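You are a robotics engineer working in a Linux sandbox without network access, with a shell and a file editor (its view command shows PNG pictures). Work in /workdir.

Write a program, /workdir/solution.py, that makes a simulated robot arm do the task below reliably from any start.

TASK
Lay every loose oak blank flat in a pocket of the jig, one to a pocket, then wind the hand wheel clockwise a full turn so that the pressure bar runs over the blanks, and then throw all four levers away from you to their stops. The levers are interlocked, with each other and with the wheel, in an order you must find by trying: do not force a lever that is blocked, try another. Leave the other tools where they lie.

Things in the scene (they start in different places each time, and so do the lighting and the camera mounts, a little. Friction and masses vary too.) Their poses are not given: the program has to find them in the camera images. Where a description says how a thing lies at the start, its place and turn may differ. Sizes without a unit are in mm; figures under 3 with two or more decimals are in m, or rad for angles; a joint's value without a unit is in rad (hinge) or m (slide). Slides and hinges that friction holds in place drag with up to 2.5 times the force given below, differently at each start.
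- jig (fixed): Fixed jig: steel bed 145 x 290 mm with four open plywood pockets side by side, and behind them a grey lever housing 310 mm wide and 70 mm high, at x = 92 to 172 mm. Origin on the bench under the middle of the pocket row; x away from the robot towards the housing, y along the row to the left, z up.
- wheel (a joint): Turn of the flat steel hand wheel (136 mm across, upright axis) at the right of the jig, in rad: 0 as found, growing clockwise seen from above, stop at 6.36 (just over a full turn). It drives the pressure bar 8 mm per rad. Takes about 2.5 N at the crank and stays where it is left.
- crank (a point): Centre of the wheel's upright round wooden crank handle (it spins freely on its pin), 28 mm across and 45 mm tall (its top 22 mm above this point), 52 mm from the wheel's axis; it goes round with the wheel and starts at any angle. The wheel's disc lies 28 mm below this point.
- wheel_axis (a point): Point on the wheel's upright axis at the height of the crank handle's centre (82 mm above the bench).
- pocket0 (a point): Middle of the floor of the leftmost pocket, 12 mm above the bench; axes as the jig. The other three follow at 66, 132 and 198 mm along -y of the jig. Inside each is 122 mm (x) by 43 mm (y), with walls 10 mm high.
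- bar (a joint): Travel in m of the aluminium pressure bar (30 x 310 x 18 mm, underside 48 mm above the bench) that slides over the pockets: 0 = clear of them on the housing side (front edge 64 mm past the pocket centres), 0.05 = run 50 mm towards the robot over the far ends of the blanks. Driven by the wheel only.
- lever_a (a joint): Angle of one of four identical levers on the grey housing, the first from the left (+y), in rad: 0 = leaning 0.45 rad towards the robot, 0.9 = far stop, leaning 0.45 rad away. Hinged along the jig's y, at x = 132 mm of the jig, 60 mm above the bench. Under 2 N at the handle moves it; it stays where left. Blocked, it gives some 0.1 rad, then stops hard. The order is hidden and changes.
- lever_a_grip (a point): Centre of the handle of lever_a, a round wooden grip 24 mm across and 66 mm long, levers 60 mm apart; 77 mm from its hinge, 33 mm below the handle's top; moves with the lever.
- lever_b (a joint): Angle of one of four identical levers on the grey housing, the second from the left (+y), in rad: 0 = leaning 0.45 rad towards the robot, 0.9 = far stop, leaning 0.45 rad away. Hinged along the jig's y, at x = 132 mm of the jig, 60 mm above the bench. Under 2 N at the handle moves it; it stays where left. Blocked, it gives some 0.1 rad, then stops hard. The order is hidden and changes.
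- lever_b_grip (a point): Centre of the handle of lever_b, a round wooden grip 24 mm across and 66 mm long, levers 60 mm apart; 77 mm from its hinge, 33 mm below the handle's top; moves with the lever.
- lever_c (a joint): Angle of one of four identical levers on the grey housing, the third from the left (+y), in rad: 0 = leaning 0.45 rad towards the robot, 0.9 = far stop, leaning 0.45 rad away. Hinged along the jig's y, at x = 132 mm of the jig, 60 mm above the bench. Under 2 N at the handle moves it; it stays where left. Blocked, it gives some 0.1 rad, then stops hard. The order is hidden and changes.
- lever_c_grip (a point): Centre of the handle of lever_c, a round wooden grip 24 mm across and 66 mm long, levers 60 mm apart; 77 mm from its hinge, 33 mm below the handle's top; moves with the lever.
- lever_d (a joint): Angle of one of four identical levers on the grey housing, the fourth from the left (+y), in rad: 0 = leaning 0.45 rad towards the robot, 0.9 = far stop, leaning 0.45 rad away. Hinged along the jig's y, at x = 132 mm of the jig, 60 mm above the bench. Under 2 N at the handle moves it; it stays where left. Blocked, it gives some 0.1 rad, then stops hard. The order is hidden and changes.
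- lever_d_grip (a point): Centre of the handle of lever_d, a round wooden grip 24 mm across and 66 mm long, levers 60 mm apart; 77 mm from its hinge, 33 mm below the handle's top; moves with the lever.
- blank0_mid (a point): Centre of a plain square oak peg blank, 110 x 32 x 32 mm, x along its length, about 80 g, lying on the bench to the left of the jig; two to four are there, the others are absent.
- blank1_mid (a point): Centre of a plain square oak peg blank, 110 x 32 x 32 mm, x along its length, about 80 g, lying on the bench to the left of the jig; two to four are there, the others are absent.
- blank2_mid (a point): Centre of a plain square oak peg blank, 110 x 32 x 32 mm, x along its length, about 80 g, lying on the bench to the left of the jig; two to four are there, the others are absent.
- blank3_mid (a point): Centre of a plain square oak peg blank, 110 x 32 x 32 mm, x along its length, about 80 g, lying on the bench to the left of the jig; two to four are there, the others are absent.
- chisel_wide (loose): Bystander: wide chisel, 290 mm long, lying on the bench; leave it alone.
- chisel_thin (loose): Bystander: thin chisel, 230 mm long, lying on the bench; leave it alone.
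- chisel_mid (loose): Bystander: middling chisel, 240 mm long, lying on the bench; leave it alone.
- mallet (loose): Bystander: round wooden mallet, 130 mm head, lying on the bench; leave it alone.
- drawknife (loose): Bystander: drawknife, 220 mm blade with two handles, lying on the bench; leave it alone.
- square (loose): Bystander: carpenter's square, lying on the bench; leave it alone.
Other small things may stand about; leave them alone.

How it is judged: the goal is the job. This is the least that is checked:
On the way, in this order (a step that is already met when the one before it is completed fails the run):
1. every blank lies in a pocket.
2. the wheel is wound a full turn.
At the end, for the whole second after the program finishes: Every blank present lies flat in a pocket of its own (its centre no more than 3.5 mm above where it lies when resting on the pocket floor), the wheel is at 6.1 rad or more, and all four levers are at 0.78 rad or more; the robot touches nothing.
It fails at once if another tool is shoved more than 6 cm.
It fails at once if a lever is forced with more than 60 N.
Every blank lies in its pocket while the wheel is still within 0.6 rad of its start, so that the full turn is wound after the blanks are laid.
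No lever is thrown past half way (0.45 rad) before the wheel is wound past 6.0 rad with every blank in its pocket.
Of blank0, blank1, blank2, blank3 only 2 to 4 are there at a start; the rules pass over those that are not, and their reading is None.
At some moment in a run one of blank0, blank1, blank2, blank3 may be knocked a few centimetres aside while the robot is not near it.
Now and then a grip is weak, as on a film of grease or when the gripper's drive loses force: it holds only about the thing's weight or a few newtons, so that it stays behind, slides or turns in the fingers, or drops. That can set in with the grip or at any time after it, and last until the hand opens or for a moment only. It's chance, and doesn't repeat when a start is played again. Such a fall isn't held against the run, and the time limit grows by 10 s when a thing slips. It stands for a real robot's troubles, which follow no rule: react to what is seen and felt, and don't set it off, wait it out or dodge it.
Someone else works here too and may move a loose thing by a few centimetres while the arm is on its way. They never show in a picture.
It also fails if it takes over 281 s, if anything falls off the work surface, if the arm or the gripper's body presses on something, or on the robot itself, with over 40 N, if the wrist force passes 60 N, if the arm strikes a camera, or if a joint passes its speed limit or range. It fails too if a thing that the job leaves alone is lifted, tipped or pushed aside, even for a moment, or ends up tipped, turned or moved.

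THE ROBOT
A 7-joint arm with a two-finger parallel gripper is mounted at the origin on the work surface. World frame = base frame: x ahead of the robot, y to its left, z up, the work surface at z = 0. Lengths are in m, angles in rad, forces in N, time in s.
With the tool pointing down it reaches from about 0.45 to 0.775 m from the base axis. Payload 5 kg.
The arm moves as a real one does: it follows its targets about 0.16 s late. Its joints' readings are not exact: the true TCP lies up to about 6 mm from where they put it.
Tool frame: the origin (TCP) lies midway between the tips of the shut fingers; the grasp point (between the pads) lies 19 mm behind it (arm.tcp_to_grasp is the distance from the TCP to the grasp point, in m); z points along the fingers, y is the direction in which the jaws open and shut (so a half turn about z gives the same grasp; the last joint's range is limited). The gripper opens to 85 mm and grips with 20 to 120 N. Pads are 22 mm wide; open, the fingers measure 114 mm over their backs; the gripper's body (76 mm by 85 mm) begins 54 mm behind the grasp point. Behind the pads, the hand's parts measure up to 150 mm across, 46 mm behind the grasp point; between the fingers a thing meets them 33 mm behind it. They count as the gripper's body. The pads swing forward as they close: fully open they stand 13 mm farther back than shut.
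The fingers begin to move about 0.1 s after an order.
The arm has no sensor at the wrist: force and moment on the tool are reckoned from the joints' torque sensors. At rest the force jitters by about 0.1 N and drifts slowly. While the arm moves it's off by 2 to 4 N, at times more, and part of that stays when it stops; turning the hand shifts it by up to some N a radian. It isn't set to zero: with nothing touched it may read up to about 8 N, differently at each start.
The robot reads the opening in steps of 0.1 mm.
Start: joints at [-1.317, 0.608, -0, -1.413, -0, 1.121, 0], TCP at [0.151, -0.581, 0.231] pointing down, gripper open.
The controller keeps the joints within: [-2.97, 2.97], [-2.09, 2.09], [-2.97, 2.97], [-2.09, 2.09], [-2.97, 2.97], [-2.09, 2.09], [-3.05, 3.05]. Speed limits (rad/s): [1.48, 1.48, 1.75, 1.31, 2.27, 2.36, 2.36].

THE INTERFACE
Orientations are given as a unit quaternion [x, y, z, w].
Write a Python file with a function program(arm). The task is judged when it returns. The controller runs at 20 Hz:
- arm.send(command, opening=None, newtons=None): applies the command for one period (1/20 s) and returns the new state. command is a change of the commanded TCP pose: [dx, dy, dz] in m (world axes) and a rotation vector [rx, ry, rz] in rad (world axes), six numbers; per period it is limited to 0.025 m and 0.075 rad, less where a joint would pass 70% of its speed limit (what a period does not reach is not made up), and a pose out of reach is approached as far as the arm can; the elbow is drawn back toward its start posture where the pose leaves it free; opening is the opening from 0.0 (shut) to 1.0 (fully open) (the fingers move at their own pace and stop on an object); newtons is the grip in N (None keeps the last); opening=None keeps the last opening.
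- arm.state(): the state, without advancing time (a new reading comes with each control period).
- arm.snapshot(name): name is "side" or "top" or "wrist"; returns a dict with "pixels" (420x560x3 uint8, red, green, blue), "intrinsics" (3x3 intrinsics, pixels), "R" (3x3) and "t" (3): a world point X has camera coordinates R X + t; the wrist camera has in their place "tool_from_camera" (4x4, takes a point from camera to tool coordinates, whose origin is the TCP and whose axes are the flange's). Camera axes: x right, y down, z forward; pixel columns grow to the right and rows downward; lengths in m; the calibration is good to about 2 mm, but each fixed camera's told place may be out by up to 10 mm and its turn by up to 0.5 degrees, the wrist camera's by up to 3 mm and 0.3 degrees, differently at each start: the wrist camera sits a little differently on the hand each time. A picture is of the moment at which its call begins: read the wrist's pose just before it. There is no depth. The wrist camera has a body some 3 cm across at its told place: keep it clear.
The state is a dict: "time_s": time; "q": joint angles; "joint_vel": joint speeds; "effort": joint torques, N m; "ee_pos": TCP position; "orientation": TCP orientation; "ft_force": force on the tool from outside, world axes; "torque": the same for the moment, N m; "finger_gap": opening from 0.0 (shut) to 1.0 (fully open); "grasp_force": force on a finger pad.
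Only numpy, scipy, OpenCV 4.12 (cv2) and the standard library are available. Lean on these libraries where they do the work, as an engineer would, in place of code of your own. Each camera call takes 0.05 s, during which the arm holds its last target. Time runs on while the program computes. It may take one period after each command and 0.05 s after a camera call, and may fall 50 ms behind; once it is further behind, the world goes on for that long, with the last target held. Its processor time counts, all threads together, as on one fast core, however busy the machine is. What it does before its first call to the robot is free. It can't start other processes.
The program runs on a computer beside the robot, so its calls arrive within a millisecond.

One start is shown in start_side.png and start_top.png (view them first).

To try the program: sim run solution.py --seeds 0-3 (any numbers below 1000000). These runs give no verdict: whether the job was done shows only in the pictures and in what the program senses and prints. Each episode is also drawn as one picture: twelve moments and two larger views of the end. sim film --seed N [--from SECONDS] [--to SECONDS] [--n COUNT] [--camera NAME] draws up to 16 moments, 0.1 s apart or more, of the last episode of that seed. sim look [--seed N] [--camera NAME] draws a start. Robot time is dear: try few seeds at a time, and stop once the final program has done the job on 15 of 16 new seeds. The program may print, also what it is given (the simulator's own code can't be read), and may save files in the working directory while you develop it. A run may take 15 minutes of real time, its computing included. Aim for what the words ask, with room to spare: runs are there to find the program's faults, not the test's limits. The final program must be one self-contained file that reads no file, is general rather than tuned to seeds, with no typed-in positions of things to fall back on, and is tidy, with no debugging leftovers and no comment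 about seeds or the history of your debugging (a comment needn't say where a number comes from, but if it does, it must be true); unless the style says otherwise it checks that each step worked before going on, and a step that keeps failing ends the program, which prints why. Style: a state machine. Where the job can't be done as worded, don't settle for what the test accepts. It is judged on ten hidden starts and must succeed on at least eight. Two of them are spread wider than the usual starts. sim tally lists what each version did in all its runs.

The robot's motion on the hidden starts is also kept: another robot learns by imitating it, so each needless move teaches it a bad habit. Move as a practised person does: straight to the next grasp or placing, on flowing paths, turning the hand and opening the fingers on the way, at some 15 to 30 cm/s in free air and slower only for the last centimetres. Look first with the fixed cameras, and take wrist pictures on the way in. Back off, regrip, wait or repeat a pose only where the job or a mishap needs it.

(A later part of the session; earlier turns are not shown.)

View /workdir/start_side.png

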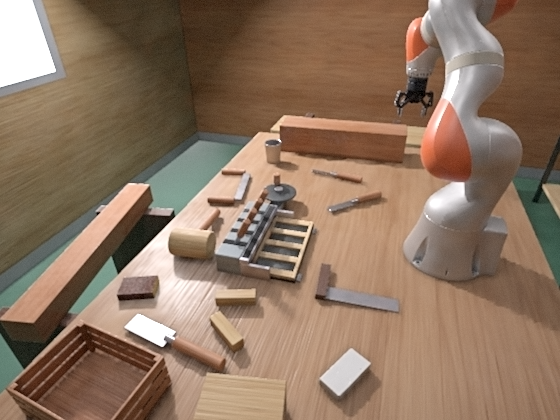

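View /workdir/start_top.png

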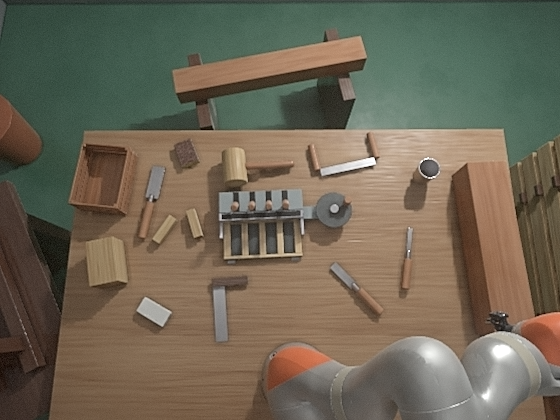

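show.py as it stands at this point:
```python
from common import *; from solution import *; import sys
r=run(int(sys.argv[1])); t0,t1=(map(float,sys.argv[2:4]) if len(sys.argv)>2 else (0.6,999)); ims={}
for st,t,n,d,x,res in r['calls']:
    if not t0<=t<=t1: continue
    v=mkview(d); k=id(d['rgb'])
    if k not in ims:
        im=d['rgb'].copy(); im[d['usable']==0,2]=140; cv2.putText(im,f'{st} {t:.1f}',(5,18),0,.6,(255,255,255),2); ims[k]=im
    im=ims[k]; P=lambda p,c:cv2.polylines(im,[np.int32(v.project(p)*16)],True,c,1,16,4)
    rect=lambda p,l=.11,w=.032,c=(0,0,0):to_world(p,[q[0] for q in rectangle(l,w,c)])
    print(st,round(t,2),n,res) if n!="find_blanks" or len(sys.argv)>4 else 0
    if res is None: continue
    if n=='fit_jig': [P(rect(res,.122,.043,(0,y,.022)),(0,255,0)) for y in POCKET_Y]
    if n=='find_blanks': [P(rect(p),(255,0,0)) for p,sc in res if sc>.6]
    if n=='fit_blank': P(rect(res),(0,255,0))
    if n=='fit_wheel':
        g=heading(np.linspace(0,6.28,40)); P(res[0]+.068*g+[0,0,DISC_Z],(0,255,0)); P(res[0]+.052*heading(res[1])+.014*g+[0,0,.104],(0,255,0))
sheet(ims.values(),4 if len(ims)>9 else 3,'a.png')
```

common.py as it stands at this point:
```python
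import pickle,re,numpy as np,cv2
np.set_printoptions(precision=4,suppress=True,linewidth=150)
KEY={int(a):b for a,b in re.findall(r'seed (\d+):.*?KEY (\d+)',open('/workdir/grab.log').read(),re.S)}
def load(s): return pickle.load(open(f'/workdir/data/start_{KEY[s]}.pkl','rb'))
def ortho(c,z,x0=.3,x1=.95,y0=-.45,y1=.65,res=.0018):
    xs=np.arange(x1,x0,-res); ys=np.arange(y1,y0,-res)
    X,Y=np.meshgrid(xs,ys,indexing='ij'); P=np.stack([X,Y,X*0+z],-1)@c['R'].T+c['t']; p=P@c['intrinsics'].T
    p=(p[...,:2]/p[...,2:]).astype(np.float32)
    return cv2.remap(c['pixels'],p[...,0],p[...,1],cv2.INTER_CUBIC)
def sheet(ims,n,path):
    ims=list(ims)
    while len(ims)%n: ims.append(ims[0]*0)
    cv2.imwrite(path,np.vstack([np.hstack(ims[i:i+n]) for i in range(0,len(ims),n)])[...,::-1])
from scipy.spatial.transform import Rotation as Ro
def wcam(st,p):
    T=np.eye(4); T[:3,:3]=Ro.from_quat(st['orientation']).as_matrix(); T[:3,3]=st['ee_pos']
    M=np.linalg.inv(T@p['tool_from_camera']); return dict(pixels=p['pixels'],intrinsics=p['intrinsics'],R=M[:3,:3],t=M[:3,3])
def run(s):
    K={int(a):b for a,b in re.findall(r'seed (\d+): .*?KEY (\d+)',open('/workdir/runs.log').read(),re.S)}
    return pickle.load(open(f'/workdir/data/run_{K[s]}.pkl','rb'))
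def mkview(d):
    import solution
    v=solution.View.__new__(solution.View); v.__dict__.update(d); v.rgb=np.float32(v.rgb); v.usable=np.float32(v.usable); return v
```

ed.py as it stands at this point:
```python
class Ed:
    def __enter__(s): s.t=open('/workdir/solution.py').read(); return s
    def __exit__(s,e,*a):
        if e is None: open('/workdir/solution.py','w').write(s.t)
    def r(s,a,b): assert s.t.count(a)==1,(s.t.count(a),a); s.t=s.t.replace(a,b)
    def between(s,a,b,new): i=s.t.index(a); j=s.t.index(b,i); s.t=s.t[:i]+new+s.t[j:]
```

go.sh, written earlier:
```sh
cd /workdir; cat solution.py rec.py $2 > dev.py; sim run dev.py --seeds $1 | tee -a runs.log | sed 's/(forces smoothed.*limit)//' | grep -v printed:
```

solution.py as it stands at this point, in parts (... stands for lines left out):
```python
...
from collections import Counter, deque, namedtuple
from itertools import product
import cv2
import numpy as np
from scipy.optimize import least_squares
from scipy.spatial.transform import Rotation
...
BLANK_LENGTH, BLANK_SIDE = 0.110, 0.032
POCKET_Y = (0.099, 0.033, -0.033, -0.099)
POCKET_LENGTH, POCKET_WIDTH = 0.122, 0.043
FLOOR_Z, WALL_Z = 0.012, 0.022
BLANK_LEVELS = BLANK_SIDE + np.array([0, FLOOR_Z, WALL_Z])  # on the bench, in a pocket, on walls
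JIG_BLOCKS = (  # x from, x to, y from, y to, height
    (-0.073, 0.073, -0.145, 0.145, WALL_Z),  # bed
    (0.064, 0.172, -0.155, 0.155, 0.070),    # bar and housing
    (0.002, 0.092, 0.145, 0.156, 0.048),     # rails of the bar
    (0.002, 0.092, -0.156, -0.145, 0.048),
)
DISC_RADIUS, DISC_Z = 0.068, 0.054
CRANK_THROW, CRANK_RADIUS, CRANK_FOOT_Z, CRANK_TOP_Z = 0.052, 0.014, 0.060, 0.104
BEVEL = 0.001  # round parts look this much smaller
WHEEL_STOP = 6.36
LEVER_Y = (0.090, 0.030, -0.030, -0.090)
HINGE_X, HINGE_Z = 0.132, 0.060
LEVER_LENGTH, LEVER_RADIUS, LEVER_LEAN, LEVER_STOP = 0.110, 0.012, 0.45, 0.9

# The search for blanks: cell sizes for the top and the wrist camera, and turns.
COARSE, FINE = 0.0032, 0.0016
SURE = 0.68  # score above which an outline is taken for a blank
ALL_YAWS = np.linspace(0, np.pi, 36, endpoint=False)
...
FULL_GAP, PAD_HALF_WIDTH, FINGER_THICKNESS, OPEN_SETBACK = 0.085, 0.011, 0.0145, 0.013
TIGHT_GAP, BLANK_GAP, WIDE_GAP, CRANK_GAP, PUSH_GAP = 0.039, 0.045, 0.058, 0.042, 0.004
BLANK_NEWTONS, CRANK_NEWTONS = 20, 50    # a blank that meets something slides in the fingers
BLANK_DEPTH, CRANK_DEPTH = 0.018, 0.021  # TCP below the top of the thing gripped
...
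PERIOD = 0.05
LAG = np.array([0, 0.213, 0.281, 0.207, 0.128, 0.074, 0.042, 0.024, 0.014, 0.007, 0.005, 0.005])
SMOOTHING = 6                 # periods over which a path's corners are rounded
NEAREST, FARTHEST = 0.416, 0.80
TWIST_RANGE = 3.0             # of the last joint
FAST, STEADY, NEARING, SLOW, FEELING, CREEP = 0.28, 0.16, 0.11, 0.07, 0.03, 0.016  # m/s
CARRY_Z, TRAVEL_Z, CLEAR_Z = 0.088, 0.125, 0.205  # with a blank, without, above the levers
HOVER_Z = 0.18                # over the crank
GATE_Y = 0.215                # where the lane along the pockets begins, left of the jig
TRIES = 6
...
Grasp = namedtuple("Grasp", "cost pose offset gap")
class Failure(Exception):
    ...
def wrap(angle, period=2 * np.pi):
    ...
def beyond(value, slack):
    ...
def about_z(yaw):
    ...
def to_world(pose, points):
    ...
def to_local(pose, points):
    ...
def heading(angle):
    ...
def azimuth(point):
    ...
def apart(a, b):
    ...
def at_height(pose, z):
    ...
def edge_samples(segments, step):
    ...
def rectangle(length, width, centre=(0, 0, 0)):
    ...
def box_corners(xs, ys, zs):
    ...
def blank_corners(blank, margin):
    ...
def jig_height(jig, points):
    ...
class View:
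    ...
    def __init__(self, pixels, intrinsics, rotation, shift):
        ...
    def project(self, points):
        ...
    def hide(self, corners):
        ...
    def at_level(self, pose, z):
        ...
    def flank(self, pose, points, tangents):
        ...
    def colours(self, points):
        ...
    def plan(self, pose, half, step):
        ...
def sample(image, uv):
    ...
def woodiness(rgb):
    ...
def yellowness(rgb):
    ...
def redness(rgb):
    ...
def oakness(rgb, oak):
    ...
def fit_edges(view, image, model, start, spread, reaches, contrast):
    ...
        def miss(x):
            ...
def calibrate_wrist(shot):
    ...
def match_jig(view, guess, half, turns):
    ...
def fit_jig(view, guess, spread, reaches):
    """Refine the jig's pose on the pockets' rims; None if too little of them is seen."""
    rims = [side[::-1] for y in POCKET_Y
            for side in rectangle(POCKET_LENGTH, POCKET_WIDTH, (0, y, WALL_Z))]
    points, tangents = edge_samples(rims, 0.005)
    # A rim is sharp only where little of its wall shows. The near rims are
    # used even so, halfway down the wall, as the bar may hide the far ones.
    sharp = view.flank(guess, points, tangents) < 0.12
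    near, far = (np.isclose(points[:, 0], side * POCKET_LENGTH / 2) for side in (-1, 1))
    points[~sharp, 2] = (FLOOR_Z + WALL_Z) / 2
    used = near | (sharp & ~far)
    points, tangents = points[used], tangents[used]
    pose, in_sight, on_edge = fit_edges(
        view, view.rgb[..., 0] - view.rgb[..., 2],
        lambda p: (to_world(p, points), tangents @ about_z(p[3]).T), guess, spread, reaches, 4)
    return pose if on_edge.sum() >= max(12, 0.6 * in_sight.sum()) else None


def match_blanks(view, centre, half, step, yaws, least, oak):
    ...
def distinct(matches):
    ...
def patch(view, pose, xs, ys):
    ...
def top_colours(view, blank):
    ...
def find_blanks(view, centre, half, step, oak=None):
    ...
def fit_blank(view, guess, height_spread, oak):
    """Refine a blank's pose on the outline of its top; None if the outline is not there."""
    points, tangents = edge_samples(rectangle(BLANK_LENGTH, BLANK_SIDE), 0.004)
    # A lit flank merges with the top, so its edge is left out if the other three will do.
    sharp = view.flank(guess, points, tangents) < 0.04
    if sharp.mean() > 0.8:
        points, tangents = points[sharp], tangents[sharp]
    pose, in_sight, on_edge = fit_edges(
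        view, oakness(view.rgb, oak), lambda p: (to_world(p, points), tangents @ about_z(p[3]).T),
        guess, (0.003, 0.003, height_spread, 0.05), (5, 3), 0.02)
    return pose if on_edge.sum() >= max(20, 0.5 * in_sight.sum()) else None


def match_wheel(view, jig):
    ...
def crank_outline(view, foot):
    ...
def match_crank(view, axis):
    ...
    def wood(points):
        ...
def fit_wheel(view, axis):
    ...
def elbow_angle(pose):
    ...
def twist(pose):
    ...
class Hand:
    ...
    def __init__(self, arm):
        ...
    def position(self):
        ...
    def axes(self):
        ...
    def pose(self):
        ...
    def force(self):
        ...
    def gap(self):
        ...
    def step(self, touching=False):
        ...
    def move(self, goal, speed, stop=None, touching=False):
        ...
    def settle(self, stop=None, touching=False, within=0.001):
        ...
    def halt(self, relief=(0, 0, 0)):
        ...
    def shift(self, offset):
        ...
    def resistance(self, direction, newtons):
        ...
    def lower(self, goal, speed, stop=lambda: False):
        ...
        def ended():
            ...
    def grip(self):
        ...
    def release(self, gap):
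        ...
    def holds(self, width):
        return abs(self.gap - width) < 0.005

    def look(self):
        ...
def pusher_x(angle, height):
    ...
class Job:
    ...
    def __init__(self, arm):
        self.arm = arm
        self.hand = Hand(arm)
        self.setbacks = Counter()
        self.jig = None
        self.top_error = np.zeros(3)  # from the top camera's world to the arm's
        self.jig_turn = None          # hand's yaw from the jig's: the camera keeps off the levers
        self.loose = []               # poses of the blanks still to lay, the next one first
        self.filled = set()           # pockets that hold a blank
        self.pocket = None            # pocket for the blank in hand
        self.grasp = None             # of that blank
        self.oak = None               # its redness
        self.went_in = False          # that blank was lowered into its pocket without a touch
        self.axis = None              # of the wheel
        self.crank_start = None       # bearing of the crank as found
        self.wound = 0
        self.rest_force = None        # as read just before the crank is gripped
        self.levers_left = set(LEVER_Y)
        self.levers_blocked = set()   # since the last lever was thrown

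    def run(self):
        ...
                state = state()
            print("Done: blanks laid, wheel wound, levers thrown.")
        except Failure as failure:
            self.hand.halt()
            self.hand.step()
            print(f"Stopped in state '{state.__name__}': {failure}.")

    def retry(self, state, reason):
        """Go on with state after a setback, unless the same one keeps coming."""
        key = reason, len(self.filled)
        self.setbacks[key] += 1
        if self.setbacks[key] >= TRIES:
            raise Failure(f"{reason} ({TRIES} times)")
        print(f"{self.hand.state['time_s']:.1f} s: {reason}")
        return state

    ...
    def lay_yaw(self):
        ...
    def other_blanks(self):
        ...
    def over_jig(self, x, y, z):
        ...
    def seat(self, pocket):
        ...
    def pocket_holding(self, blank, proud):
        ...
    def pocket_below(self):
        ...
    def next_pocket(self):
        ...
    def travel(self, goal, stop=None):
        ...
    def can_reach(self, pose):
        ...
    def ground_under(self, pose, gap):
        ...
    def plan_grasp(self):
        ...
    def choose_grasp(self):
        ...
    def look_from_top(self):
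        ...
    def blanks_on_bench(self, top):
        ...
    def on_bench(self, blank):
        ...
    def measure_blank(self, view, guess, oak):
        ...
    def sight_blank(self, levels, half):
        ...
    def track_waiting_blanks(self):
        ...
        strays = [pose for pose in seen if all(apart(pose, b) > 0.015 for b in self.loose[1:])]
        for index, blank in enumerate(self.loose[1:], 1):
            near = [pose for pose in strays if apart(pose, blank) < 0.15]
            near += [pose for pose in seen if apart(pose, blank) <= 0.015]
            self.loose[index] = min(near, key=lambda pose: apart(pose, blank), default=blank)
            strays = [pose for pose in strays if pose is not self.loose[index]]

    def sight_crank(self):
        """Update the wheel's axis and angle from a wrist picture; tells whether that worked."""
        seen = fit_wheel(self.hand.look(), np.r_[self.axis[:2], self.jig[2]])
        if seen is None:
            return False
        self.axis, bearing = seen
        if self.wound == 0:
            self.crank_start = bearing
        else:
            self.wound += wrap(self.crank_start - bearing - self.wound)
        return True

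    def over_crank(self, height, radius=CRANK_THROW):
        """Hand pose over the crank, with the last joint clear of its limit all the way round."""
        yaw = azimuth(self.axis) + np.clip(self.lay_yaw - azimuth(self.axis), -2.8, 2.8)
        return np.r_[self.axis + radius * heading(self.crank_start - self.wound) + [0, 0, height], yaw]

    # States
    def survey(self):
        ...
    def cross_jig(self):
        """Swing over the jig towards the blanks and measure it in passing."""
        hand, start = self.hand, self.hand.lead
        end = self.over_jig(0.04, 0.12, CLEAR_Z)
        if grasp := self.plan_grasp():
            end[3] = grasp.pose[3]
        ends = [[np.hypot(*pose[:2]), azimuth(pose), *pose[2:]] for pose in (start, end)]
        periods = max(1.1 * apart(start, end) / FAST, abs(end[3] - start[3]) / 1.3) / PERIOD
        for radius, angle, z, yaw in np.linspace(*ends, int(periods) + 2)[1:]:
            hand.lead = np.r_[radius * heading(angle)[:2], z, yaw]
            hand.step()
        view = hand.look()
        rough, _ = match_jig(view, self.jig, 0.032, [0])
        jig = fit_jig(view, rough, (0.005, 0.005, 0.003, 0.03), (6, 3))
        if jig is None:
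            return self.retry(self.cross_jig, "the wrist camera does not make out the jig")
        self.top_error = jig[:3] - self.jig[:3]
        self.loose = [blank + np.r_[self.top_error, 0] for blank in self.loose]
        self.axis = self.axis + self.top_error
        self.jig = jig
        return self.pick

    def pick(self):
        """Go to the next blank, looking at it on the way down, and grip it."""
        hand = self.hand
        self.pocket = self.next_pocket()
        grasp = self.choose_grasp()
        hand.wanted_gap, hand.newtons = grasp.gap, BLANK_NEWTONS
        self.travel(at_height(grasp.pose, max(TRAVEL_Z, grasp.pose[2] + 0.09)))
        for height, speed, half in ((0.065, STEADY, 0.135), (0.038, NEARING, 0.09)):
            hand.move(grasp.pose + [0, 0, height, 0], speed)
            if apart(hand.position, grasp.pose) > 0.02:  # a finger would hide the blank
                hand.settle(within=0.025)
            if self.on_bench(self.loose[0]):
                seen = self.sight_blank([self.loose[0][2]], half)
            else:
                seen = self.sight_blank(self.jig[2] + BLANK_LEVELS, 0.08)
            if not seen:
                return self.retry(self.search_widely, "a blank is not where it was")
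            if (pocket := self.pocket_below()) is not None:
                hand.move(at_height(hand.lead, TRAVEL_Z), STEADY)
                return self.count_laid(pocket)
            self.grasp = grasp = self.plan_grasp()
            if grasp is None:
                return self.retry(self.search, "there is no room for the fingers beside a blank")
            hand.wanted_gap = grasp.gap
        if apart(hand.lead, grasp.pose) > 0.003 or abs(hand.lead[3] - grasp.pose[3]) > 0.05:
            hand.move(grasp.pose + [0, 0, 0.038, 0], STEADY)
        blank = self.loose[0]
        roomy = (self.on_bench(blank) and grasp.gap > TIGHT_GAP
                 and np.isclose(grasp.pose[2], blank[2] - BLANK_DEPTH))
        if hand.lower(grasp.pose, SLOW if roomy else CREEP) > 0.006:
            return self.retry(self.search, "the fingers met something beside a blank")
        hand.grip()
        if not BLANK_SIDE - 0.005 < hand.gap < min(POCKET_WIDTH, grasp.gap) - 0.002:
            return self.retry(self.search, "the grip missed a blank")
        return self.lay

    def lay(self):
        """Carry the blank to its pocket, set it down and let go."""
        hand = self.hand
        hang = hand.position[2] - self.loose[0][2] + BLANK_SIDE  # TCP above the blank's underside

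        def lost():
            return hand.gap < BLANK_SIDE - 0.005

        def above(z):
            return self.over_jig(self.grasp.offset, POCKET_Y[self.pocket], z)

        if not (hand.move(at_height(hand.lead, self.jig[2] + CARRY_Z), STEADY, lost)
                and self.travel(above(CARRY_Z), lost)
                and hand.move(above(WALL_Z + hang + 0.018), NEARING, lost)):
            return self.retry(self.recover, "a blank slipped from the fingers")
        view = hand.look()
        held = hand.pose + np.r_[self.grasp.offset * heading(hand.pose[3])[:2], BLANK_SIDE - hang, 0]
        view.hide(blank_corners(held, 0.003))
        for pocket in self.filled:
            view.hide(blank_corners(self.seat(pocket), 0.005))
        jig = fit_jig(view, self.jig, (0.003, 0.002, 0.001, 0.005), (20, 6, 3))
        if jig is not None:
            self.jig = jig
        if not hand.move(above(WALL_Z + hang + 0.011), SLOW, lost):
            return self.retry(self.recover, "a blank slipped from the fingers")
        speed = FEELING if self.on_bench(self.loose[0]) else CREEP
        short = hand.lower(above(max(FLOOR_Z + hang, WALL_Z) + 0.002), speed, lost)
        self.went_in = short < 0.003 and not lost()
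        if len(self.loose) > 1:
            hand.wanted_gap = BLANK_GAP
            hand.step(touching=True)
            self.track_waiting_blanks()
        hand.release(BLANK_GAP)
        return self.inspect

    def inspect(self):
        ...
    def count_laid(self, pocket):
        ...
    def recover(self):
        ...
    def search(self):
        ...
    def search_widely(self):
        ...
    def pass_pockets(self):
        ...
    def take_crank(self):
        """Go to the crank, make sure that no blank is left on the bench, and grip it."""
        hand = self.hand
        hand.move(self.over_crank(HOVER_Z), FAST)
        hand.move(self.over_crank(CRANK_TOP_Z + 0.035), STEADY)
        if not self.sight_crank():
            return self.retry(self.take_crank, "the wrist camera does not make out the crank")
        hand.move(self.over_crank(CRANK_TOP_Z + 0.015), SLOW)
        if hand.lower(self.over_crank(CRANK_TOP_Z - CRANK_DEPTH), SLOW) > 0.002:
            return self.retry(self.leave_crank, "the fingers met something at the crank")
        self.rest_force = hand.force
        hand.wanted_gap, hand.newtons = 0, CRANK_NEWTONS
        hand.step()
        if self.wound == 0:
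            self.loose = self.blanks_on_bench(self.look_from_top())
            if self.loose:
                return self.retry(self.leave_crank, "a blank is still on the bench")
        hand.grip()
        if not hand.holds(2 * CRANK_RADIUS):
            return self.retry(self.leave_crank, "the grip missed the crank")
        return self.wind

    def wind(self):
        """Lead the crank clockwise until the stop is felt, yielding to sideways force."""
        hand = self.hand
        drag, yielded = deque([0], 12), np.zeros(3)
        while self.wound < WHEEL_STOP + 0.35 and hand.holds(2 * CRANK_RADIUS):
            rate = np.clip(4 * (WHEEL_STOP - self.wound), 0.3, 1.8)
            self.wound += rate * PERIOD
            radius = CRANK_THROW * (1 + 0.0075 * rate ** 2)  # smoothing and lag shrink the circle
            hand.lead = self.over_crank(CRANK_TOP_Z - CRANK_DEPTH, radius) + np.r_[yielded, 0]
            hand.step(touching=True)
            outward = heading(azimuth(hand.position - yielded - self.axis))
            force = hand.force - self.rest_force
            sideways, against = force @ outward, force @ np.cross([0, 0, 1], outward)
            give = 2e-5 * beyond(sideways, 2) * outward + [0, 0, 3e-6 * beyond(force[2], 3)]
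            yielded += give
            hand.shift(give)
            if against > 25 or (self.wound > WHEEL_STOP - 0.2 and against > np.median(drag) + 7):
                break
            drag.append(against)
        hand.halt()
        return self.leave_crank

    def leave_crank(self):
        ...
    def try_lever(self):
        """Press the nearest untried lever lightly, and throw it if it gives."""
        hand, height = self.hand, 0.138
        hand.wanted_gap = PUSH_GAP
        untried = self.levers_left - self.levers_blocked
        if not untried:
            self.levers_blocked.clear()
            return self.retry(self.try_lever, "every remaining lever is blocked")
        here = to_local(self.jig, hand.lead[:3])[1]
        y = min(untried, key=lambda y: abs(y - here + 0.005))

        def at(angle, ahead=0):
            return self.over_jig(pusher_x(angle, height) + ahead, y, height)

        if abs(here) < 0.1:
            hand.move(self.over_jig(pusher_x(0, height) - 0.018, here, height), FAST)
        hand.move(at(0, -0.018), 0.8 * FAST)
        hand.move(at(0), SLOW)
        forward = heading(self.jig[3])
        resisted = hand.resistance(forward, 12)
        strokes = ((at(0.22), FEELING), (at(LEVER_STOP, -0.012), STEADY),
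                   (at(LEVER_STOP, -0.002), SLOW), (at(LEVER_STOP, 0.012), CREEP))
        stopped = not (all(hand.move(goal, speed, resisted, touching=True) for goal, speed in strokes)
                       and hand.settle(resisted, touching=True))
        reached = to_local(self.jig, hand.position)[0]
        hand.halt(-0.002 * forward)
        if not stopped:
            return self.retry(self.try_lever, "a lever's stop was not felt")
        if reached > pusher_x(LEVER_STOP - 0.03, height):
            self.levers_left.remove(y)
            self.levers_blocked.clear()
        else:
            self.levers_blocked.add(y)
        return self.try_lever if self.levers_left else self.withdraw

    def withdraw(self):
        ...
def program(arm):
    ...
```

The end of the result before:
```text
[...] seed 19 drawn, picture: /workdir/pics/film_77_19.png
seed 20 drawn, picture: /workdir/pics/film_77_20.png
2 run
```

```bash
cd /workdir; python3 show.py 15 16.5 19 v; mv a.png c.png; python3 show.py 19 2 18.5;  python3 -c "
from common import *
c=cv2.imread('c.png');a=cv2.imread('a.png'); w=max(a.shape[1],c.shape[1])
cv2.imwrite('a.png',np.vstack([np.pad(x,((0,0),(0,w-x.shape[1]),(0,0))) for x in (c,a)]))"
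```

View /workdir/a.png

```text
search_widely 16.58 find_blanks [(array([0.4688, 0.033 , 0.03  , 0.0873]), 0.7652864456176758), (array([ 0.488 , -0.0236,  0.03  ,  0.6109]), 0.5206905007362366)]
search_widely 16.58 find_blanks [(array([0.4656, 0.0328, 0.042 , 0.0873]), 0.7781960964202881), (array([ 0.4823, -0.0237,  0.042 ,  0.6109]), 0.7389493584632874)]
search_widely 16.67 find_blanks [(array([ 0.48  , -0.0233,  0.052 ,  0.6109]), 0.7929043173789978), (array([0.4642, 0.031 , 0.052 , 0.0873]), 0.7611657381057739)]
search_widely 16.67 fit_blank [ 0.4807 -0.0225  0.0516  0.6084]
pick 17.37 find_blanks [(array([0.4679, 0.0326, 0.03  , 0.0873]), 0.525637686252594)]
pick 17.37 find_blanks [(array([0.465 , 0.0291, 0.042 , 0.0873]), 0.610771894454956), (array([ 0.4858, -0.0161,  0.042 ,  0.6981]), 0.5034690499305725)]
pick 17.37 find_blanks [(array([ 0.4774, -0.0211,  0.052 ,  0.6981]), 0.7145969271659851), (array([0.462 , 0.0257, 0.052 , 0.0873]), 0.5901430249214172)]
pick 17.37 fit_blank [ 0.4773 -0.0251  0.0407  0.6704]
pick 17.77 find_blanks [(array([ 0.4788, -0.0218,  0.03  ,  0.6981]), 0.5085453987121582)]
pick 17.77 find_blanks []
pick 17.77 find_blanks [(array([ 0.4755, -0.0224,  0.052 ,  0.6109]), 0.50523442029953)]
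search_widely 18.77 find_blanks [(array([0.4673, 0.0351, 0.03  , 0.0873]), 0.7236279249191284), (array([ 0.4863, -0.0133,  0.03  ,  0.6981]), 0.523106038570404)]
search_widely 18.77 find_blanks [(array([0.466 , 0.0318, 0.042 , 0.0873]), 0.7365117073059082), (array([ 0.4802, -0.0185,  0.042 ,  0.6981]), 0.6849064230918884)]
search_widely 18.85 find_blanks [(array([ 0.479 , -0.0195,  0.052 ,  0.6981]), 0.8505101799964905), (array([0.4645, 0.03  , 0.052 , 0.0873]), 0.7208325266838074)]
search_widely 18.85 fit_blank [ 0.4824 -0.0189  0.0484  0.6797]
cross_jig 3.15 fit_jig [ 0.5428 -0.0937  0.0056 -0.0433]
pick 4.4 fit_blank [0.4878 0.2093 0.0376 2.2568]
pick 4.7 fit_blank [0.4884 0.208  0.0376 2.2589]
search_widely 8.77 fit_blank [0.4935 0.1369 0.0376 0.901 ]
pick 9.57 fit_blank [0.4893 0.1322 0.0376 0.8894]
pick 9.92 fit_blank [0.4888 0.1313 0.0376 0.8807]
lay 13.42 fit_jig [ 0.5365 -0.0973  0.001  -0.0491]
inspect 14.67 fit_blank None
search_widely 15.58 fit_blank [ 0.5495 -0.1962  0.0657  3.0442]
pick 16.23 fit_blank [ 0.5474 -0.1965  0.0645  3.0314]
search_widely 17.55 fit_blank [ 0.5472 -0.196   0.0709  3.0405]
pick 18.25 fit_blank [ 0.5481 -0.1965  0.0643  3.0366]
```

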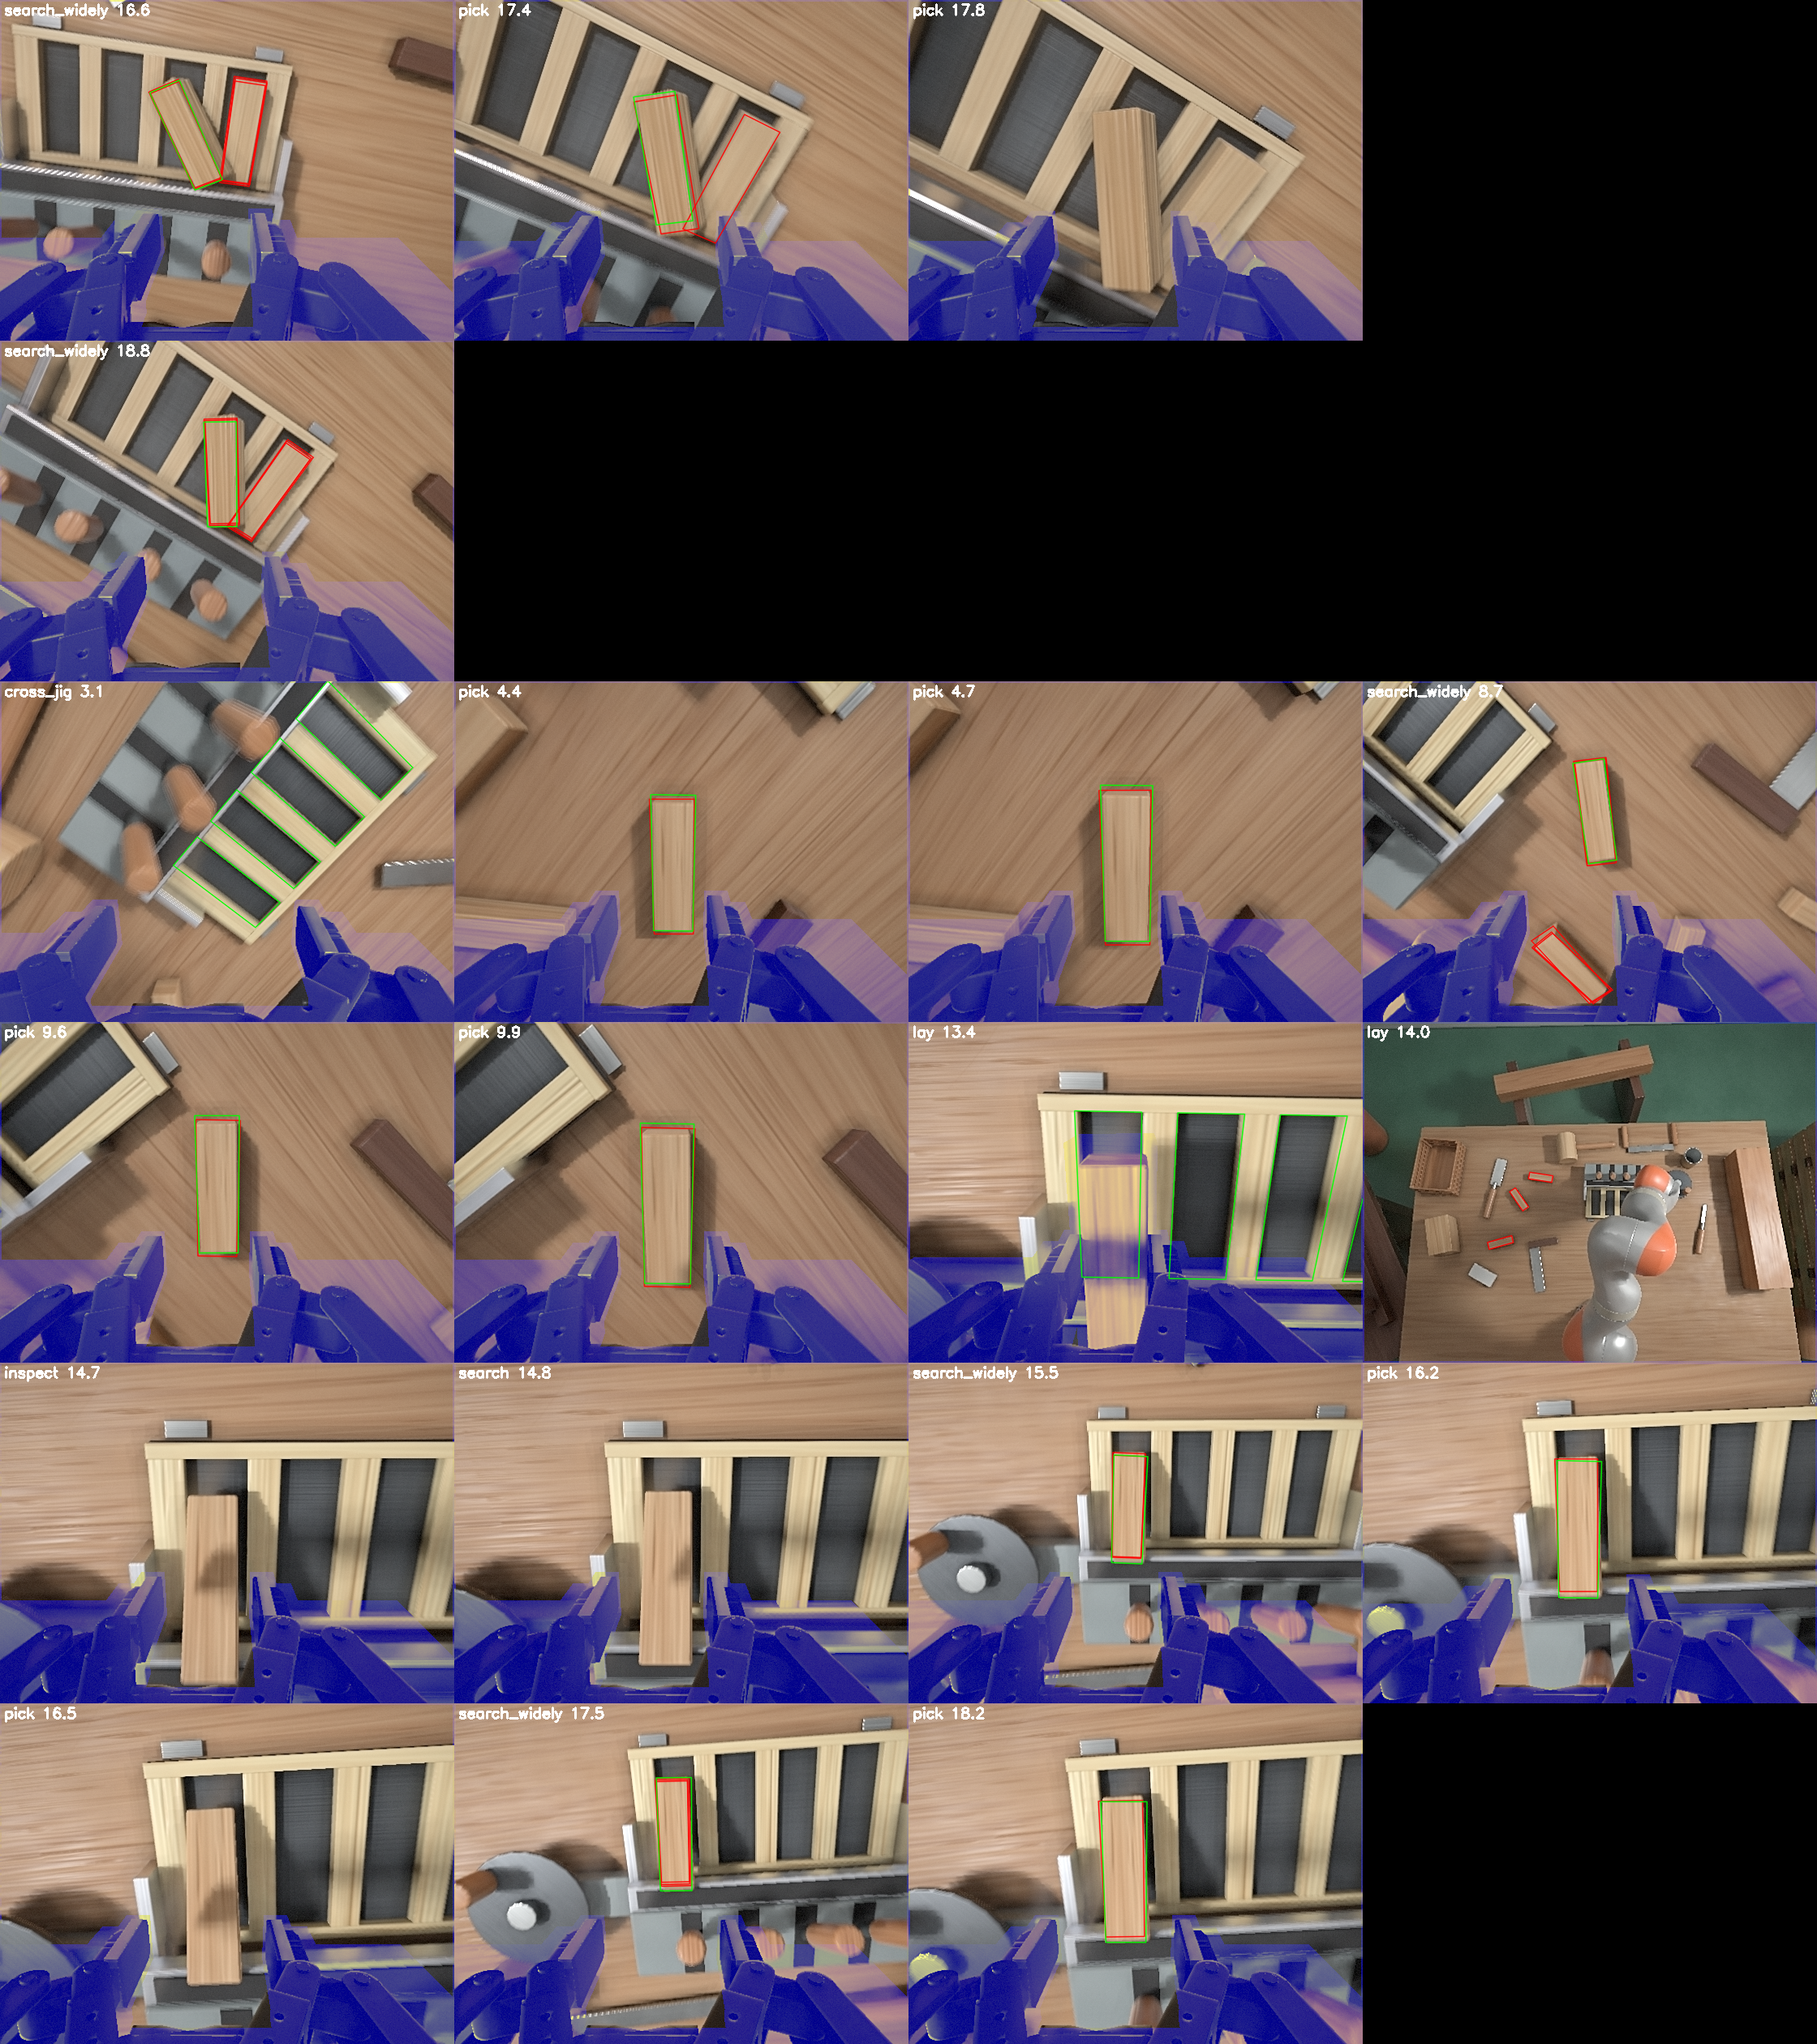

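```bash
cd /workdir; python3 - <<'E'
from ed import Ed
with Ed() as e:
    e.r("(0.005, 0.005, 0.003, 0.03), (6, 3))","(0.005, 0.005, 0, 0.03), (6, 3))")
    e.between("    # A lit flank merges","    pose, in_sight",'''    # A lit flank merges with the top. Its edge is taken halfway down if the
    # height is known, and else left out, as it would falsify the height.
    sharp = view.flank(guess, points, tangents) < 0.04
    if sharp.mean() > 0.8 and height_spread == 0:
        points[~sharp, 2] = -BLANK_SIDE / 2
    elif sharp.mean() > 0.8:
        points, tangents = points[sharp], tangents[sharp]
''')
    e.between("            if self.on_bench(self.loose[0]):\n                seen","            if (pocket :=",'''            if not self.on_bench(self.loose[0]):  # just found; if tilted it may not match from near
                self.sight_blank(self.jig[2] + BLANK_LEVELS, 0.08)
            elif not self.sight_blank([self.jig[2] + BLANK_SIDE], half):
                return self.retry(self.search_widely, "a blank is not where it was")
''')
    e.r("        if jig is not None:\n            self.jig = jig\n","        if jig is not None:\n            hang -= jig[2] - self.jig[2]  # the bench is level with the jig's foot\n            self.jig = jig\n")
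    e.between("    def sight_crank(","    def over_crank(",'''    def bar_is_out(self):
        """Whether the top camera shows the bar over the pockets, as after a full turn."""
        bar = patch(self.look_from_top(), self.jig + [0, 0, BAR_TOP_Z, 0], [BAR_OUT_X], np.linspace(0, 0.13, 14))
        return woodiness(bar).mean() < 0.2

    def sight_crank(self):
        """Update the wheel's axis and angle from a wrist picture; tells whether that worked."""
        seen = fit_wheel(self.hand.look(), np.r_[self.axis[:2], self.jig[2]])
        if seen is None:
            return False
        self.axis, bearing = seen
        if not self.winding_begun:
            self.crank_start = bearing
            return True
        self.wound = (self.crank_start - bearing + 0.1) % (2 * np.pi) - 0.1
        if self.wound < 0.3 and (self.stop_felt or self.bar_is_out()):
            self.wound += 2 * np.pi
        return True

''')
    e.r("LEVER_Y = (","BAR_OUT_X, BAR_TOP_Z = 0.028, 0.066  # middle of the bar's top when the wheel is at its stop\nLEVER_Y = (")
    e.r("        self.wound = 0\n","        self.wound = 0\n        self.winding_begun = self.stop_felt = False\n")
    e.t=e.t.replace("if self.wound == 0:","if not self.winding_begun:")
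    e.r("        while self.wound < WHEEL_STOP + 0.35 and hand.holds(2 * CRANK_RADIUS):","        self.winding_begun, self.stop_felt = True, False\n        while self.wound < WHEEL_STOP + 0.35 and hand.holds(2 * CRANK_RADIUS):")
    e.r("            if against > 25 or (self.wound > WHEEL_STOP - 0.2 and against > np.median(drag) + 7):","            self.stop_felt = self.wound > WHEEL_STOP - 0.2 and against > np.median(drag) + 7\n            if self.stop_felt or np.hypot(sideways, against) > 25:")
    e.r("        return abs(self.gap - width) < 0.005",'        return abs(self.gap - width) < 0.005 and self.state["grasp_force"] > 5')
    e.r('''        if not untried:
            self.levers_blocked.clear()
            return self.retry(self.try_lever, "every remaining lever is blocked")''','''        if not untried:
            self.levers_blocked.clear()
            hand.move(hand.lead - np.r_[0.02 * heading(self.jig[3]), 0], STEADY)
            hand.settle()
            return self.retry(self.try_lever, "every remaining lever is blocked", tries=2)''')
    e.r("def retry(self, state, reason):","def retry(self, state, reason, tries=TRIES):"); e.r(">= TRIES",">= tries"); e.r("({TRIES} times)","({tries} times)")
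E
cat > t12.py <<'E'
from common import *; from solution import *
for s in list(range(0,21)):
    r=run(s); o=[]
    for st,t,n,d,x,res in r['calls']:
        if st=='cross_jig' and n=='fit_jig':
            import solution as S
            f=S.fit_edges; k=[]
            S.fit_edges=lambda *a:(k.append(f(*a)),k[-1])[1]
            q=fit_jig(mkview(d),x[0],(.005,.005,0,.03),(6,3)); S.fit_edges=f
            print(s,None if q is None else ((q-r['jig'])*1000).round(1),k[0][2].sum(),k[0][1].sum(),'wheel reach',round(np.hypot(*r['axis'][:2])+.052,3))
E
python3 t12.py; bash go.sh 19 h_crank.py;  bash go.sh 15 "h_drop.py h_crank.py"
```

```text
0 [2.1 1.3 1.9 3.2] 139 139 wheel reach 0.72
1 [0.2 1.6 2.7 4. ] 145 152 wheel reach 0.684
2 [0.  2.9 1.  2.3] 136 136 wheel reach 0.688
3 [ 2.6  1.9  2.3 -0.7] 127 127 wheel reach 0.659
4 [ 0.6  1.3  1.5 -1.1] 128 128 wheel reach 0.7
5 [3.4 1.8 1.6 3.5] 127 127 wheel reach 0.709
6 [1.8 0.5 2.4 3.1] 111 111 wheel reach 0.709
7 [2.1 1.7 2.7 2.7] 152 152 wheel reach 0.698
8 [2.6 2.  2.8 3.4] 128 128 wheel reach 0.687
9 [3.8 1.8 1.3 2.7] 150 150 wheel reach 0.737
10 [3.2 1.7 2.1 3.1] 128 128 wheel reach 0.711
11 [ 1.2  5.2 -0.4  4.7] 112 152 wheel reach 0.696
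12 [ 0.5  1.8  2.8 -0.1] 114 118 wheel reach 0.742
13 [0.1 1.5 2.3 4.9] 140 147 wheel reach 0.703
14 [2.4 2.4 2.3 0.4] 128 128 wheel reach 0.629
15 [ 0.4 -0.3  2.   0.8] 96 137 wheel reach 0.714
16 [ 2.6  1.7  2.2 -2.7] 128 128 wheel reach 0.717
17 [3.5 1.6 3.  2.4] 129 144 wheel reach 0.752
18 [1.3 2.7 3.  0.9] 145 145 wheel reach 0.74
19 [4.1 4.8 0.6 1.1] 80 128 wheel reach 0.767
20 [-0.6  2.1  2.7  3.7] 149 152 wheel reach 0.711
seed 19: ran (74.1 s, 0.05 s of it while the program computed)
  peaks : {'wrist_N': 24.19, 'joint_speed': 0.62}; upsets: ['blank3 knocked at 12.7 s']
    45.1 s: the wheel is short of a full turn
    Done: blanks laid, wheel wound, levers thrown.
    KEY 6172111 filled {0, 1, 2, 3} maxq7 3.0366 maxq4 1.857
    survey@0.1  | cross_jig@0.1 [540.3 -92.2   0.  -44.6] | pick@3.2  | lay@6.0 [536.6 -97.   -0.9 -48.7] | inspect@10.6 [ 2.7  0.5 -0.2] | pick@11.3  | lay@15.1 [536.2 -96.8  -1.4 -47.3] | inspect@19.0 [1.8 0.7 1.5] | pick@19.7  | lay@24.8 [536.3 -97.5  -1.5 -46.4] | inspect@30.1 [0.4 0.5 2.1] | pick@30.8  | lay@34.6 [536.3 -97.5  -1.5 -46.4] | inspect@38.5 [1.6 0.4 0.4] | pass_pockets@39.2  | take_crank@40.2  | wind@42.8 2.7 | leave_crank@44.3 2.148 | take_crank@45.2  | wind@47.1 6.494 | leave_crank@50.4 6.352 | try_lever@51.9 [ 72.7 -90.1] | try_lever@53.1 [ 73.1 -30.1] | try_lever@54.5 [150.2  29.9] | try_lever@57.3 [ 73.  -30.1] | try_lever@59.1 [ 73.2 -90.1] | try_lever@60.5 [150.2  89.9] | try_lever@63.8 [ 73.  -30.1] | try_lever@65.8 [150.4 -90.1] | try_lever@68.6 [150.2 -30.1] | withdraw@71.8 
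seed 19 drawn, picture: /workdir/pics/film_78_19.png
1 run
seed 15: ran (55.35 s, 0.2 s of it while the program computed)
  peaks : {'wrist_N': 25.5, 'joint_speed': 0.62}; upsets: ['blank2 knocked at 35.3 s']
      DROP at [  6.3 137.2  87.9]
    7.5 s: a blank slipped from the fingers
      DROP at [  8.  164.3  88.1]
    15.8 s: a blank slipped from the fingers
    29.0 s: the wheel is short of a full turn
    Done: blanks laid, wheel wound, levers thrown.
    KEY 5969659 filled {0, 1} maxq7 3.0359 maxq4 1.966
    survey@0.1  | cross_jig@0.1 [468.7 -63.3   0.   86.4] | pick@3.0  | lay@5.8 [468.7 -63.3   0.   86.4] | search@7.5  | search_widely@7.8  | pick@8.6  | pick@9.6  | lay@13.3 [468.7 -63.3   0.   86.4] | search_widely@15.8  | pick@16.7  | lay@19.3 [468.5 -70.4  -1.5  87.3] | inspect@22.2 [ 1.5 -0.3  1.3] | pass_pockets@22.9  | take_crank@23.8  | wind@26.6 2.7 | leave_crank@28.1 2.256 | take_crank@29.1  | wind@31.1 6.456 | leave_crank@34.0 6.337 | try_lever@35.9 [ 72.5 -90.3] | try_lever@37.1 [ 71.7 -30.3] | try_lever@38.5 [71.7 29.7] | try_lever@39.8 [150.1  89.7] | try_lever@42.5 [149.9  29.8] | try_lever@45.5 [ 72.9 -30.1] | try_lever@47.2 [149.6 -90.1] | try_lever@50.0 [149.9 -30.1] | withdraw@53.0 
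seed 15 drawn, picture: /workdir/pics/film_79_15.png
1 run
```

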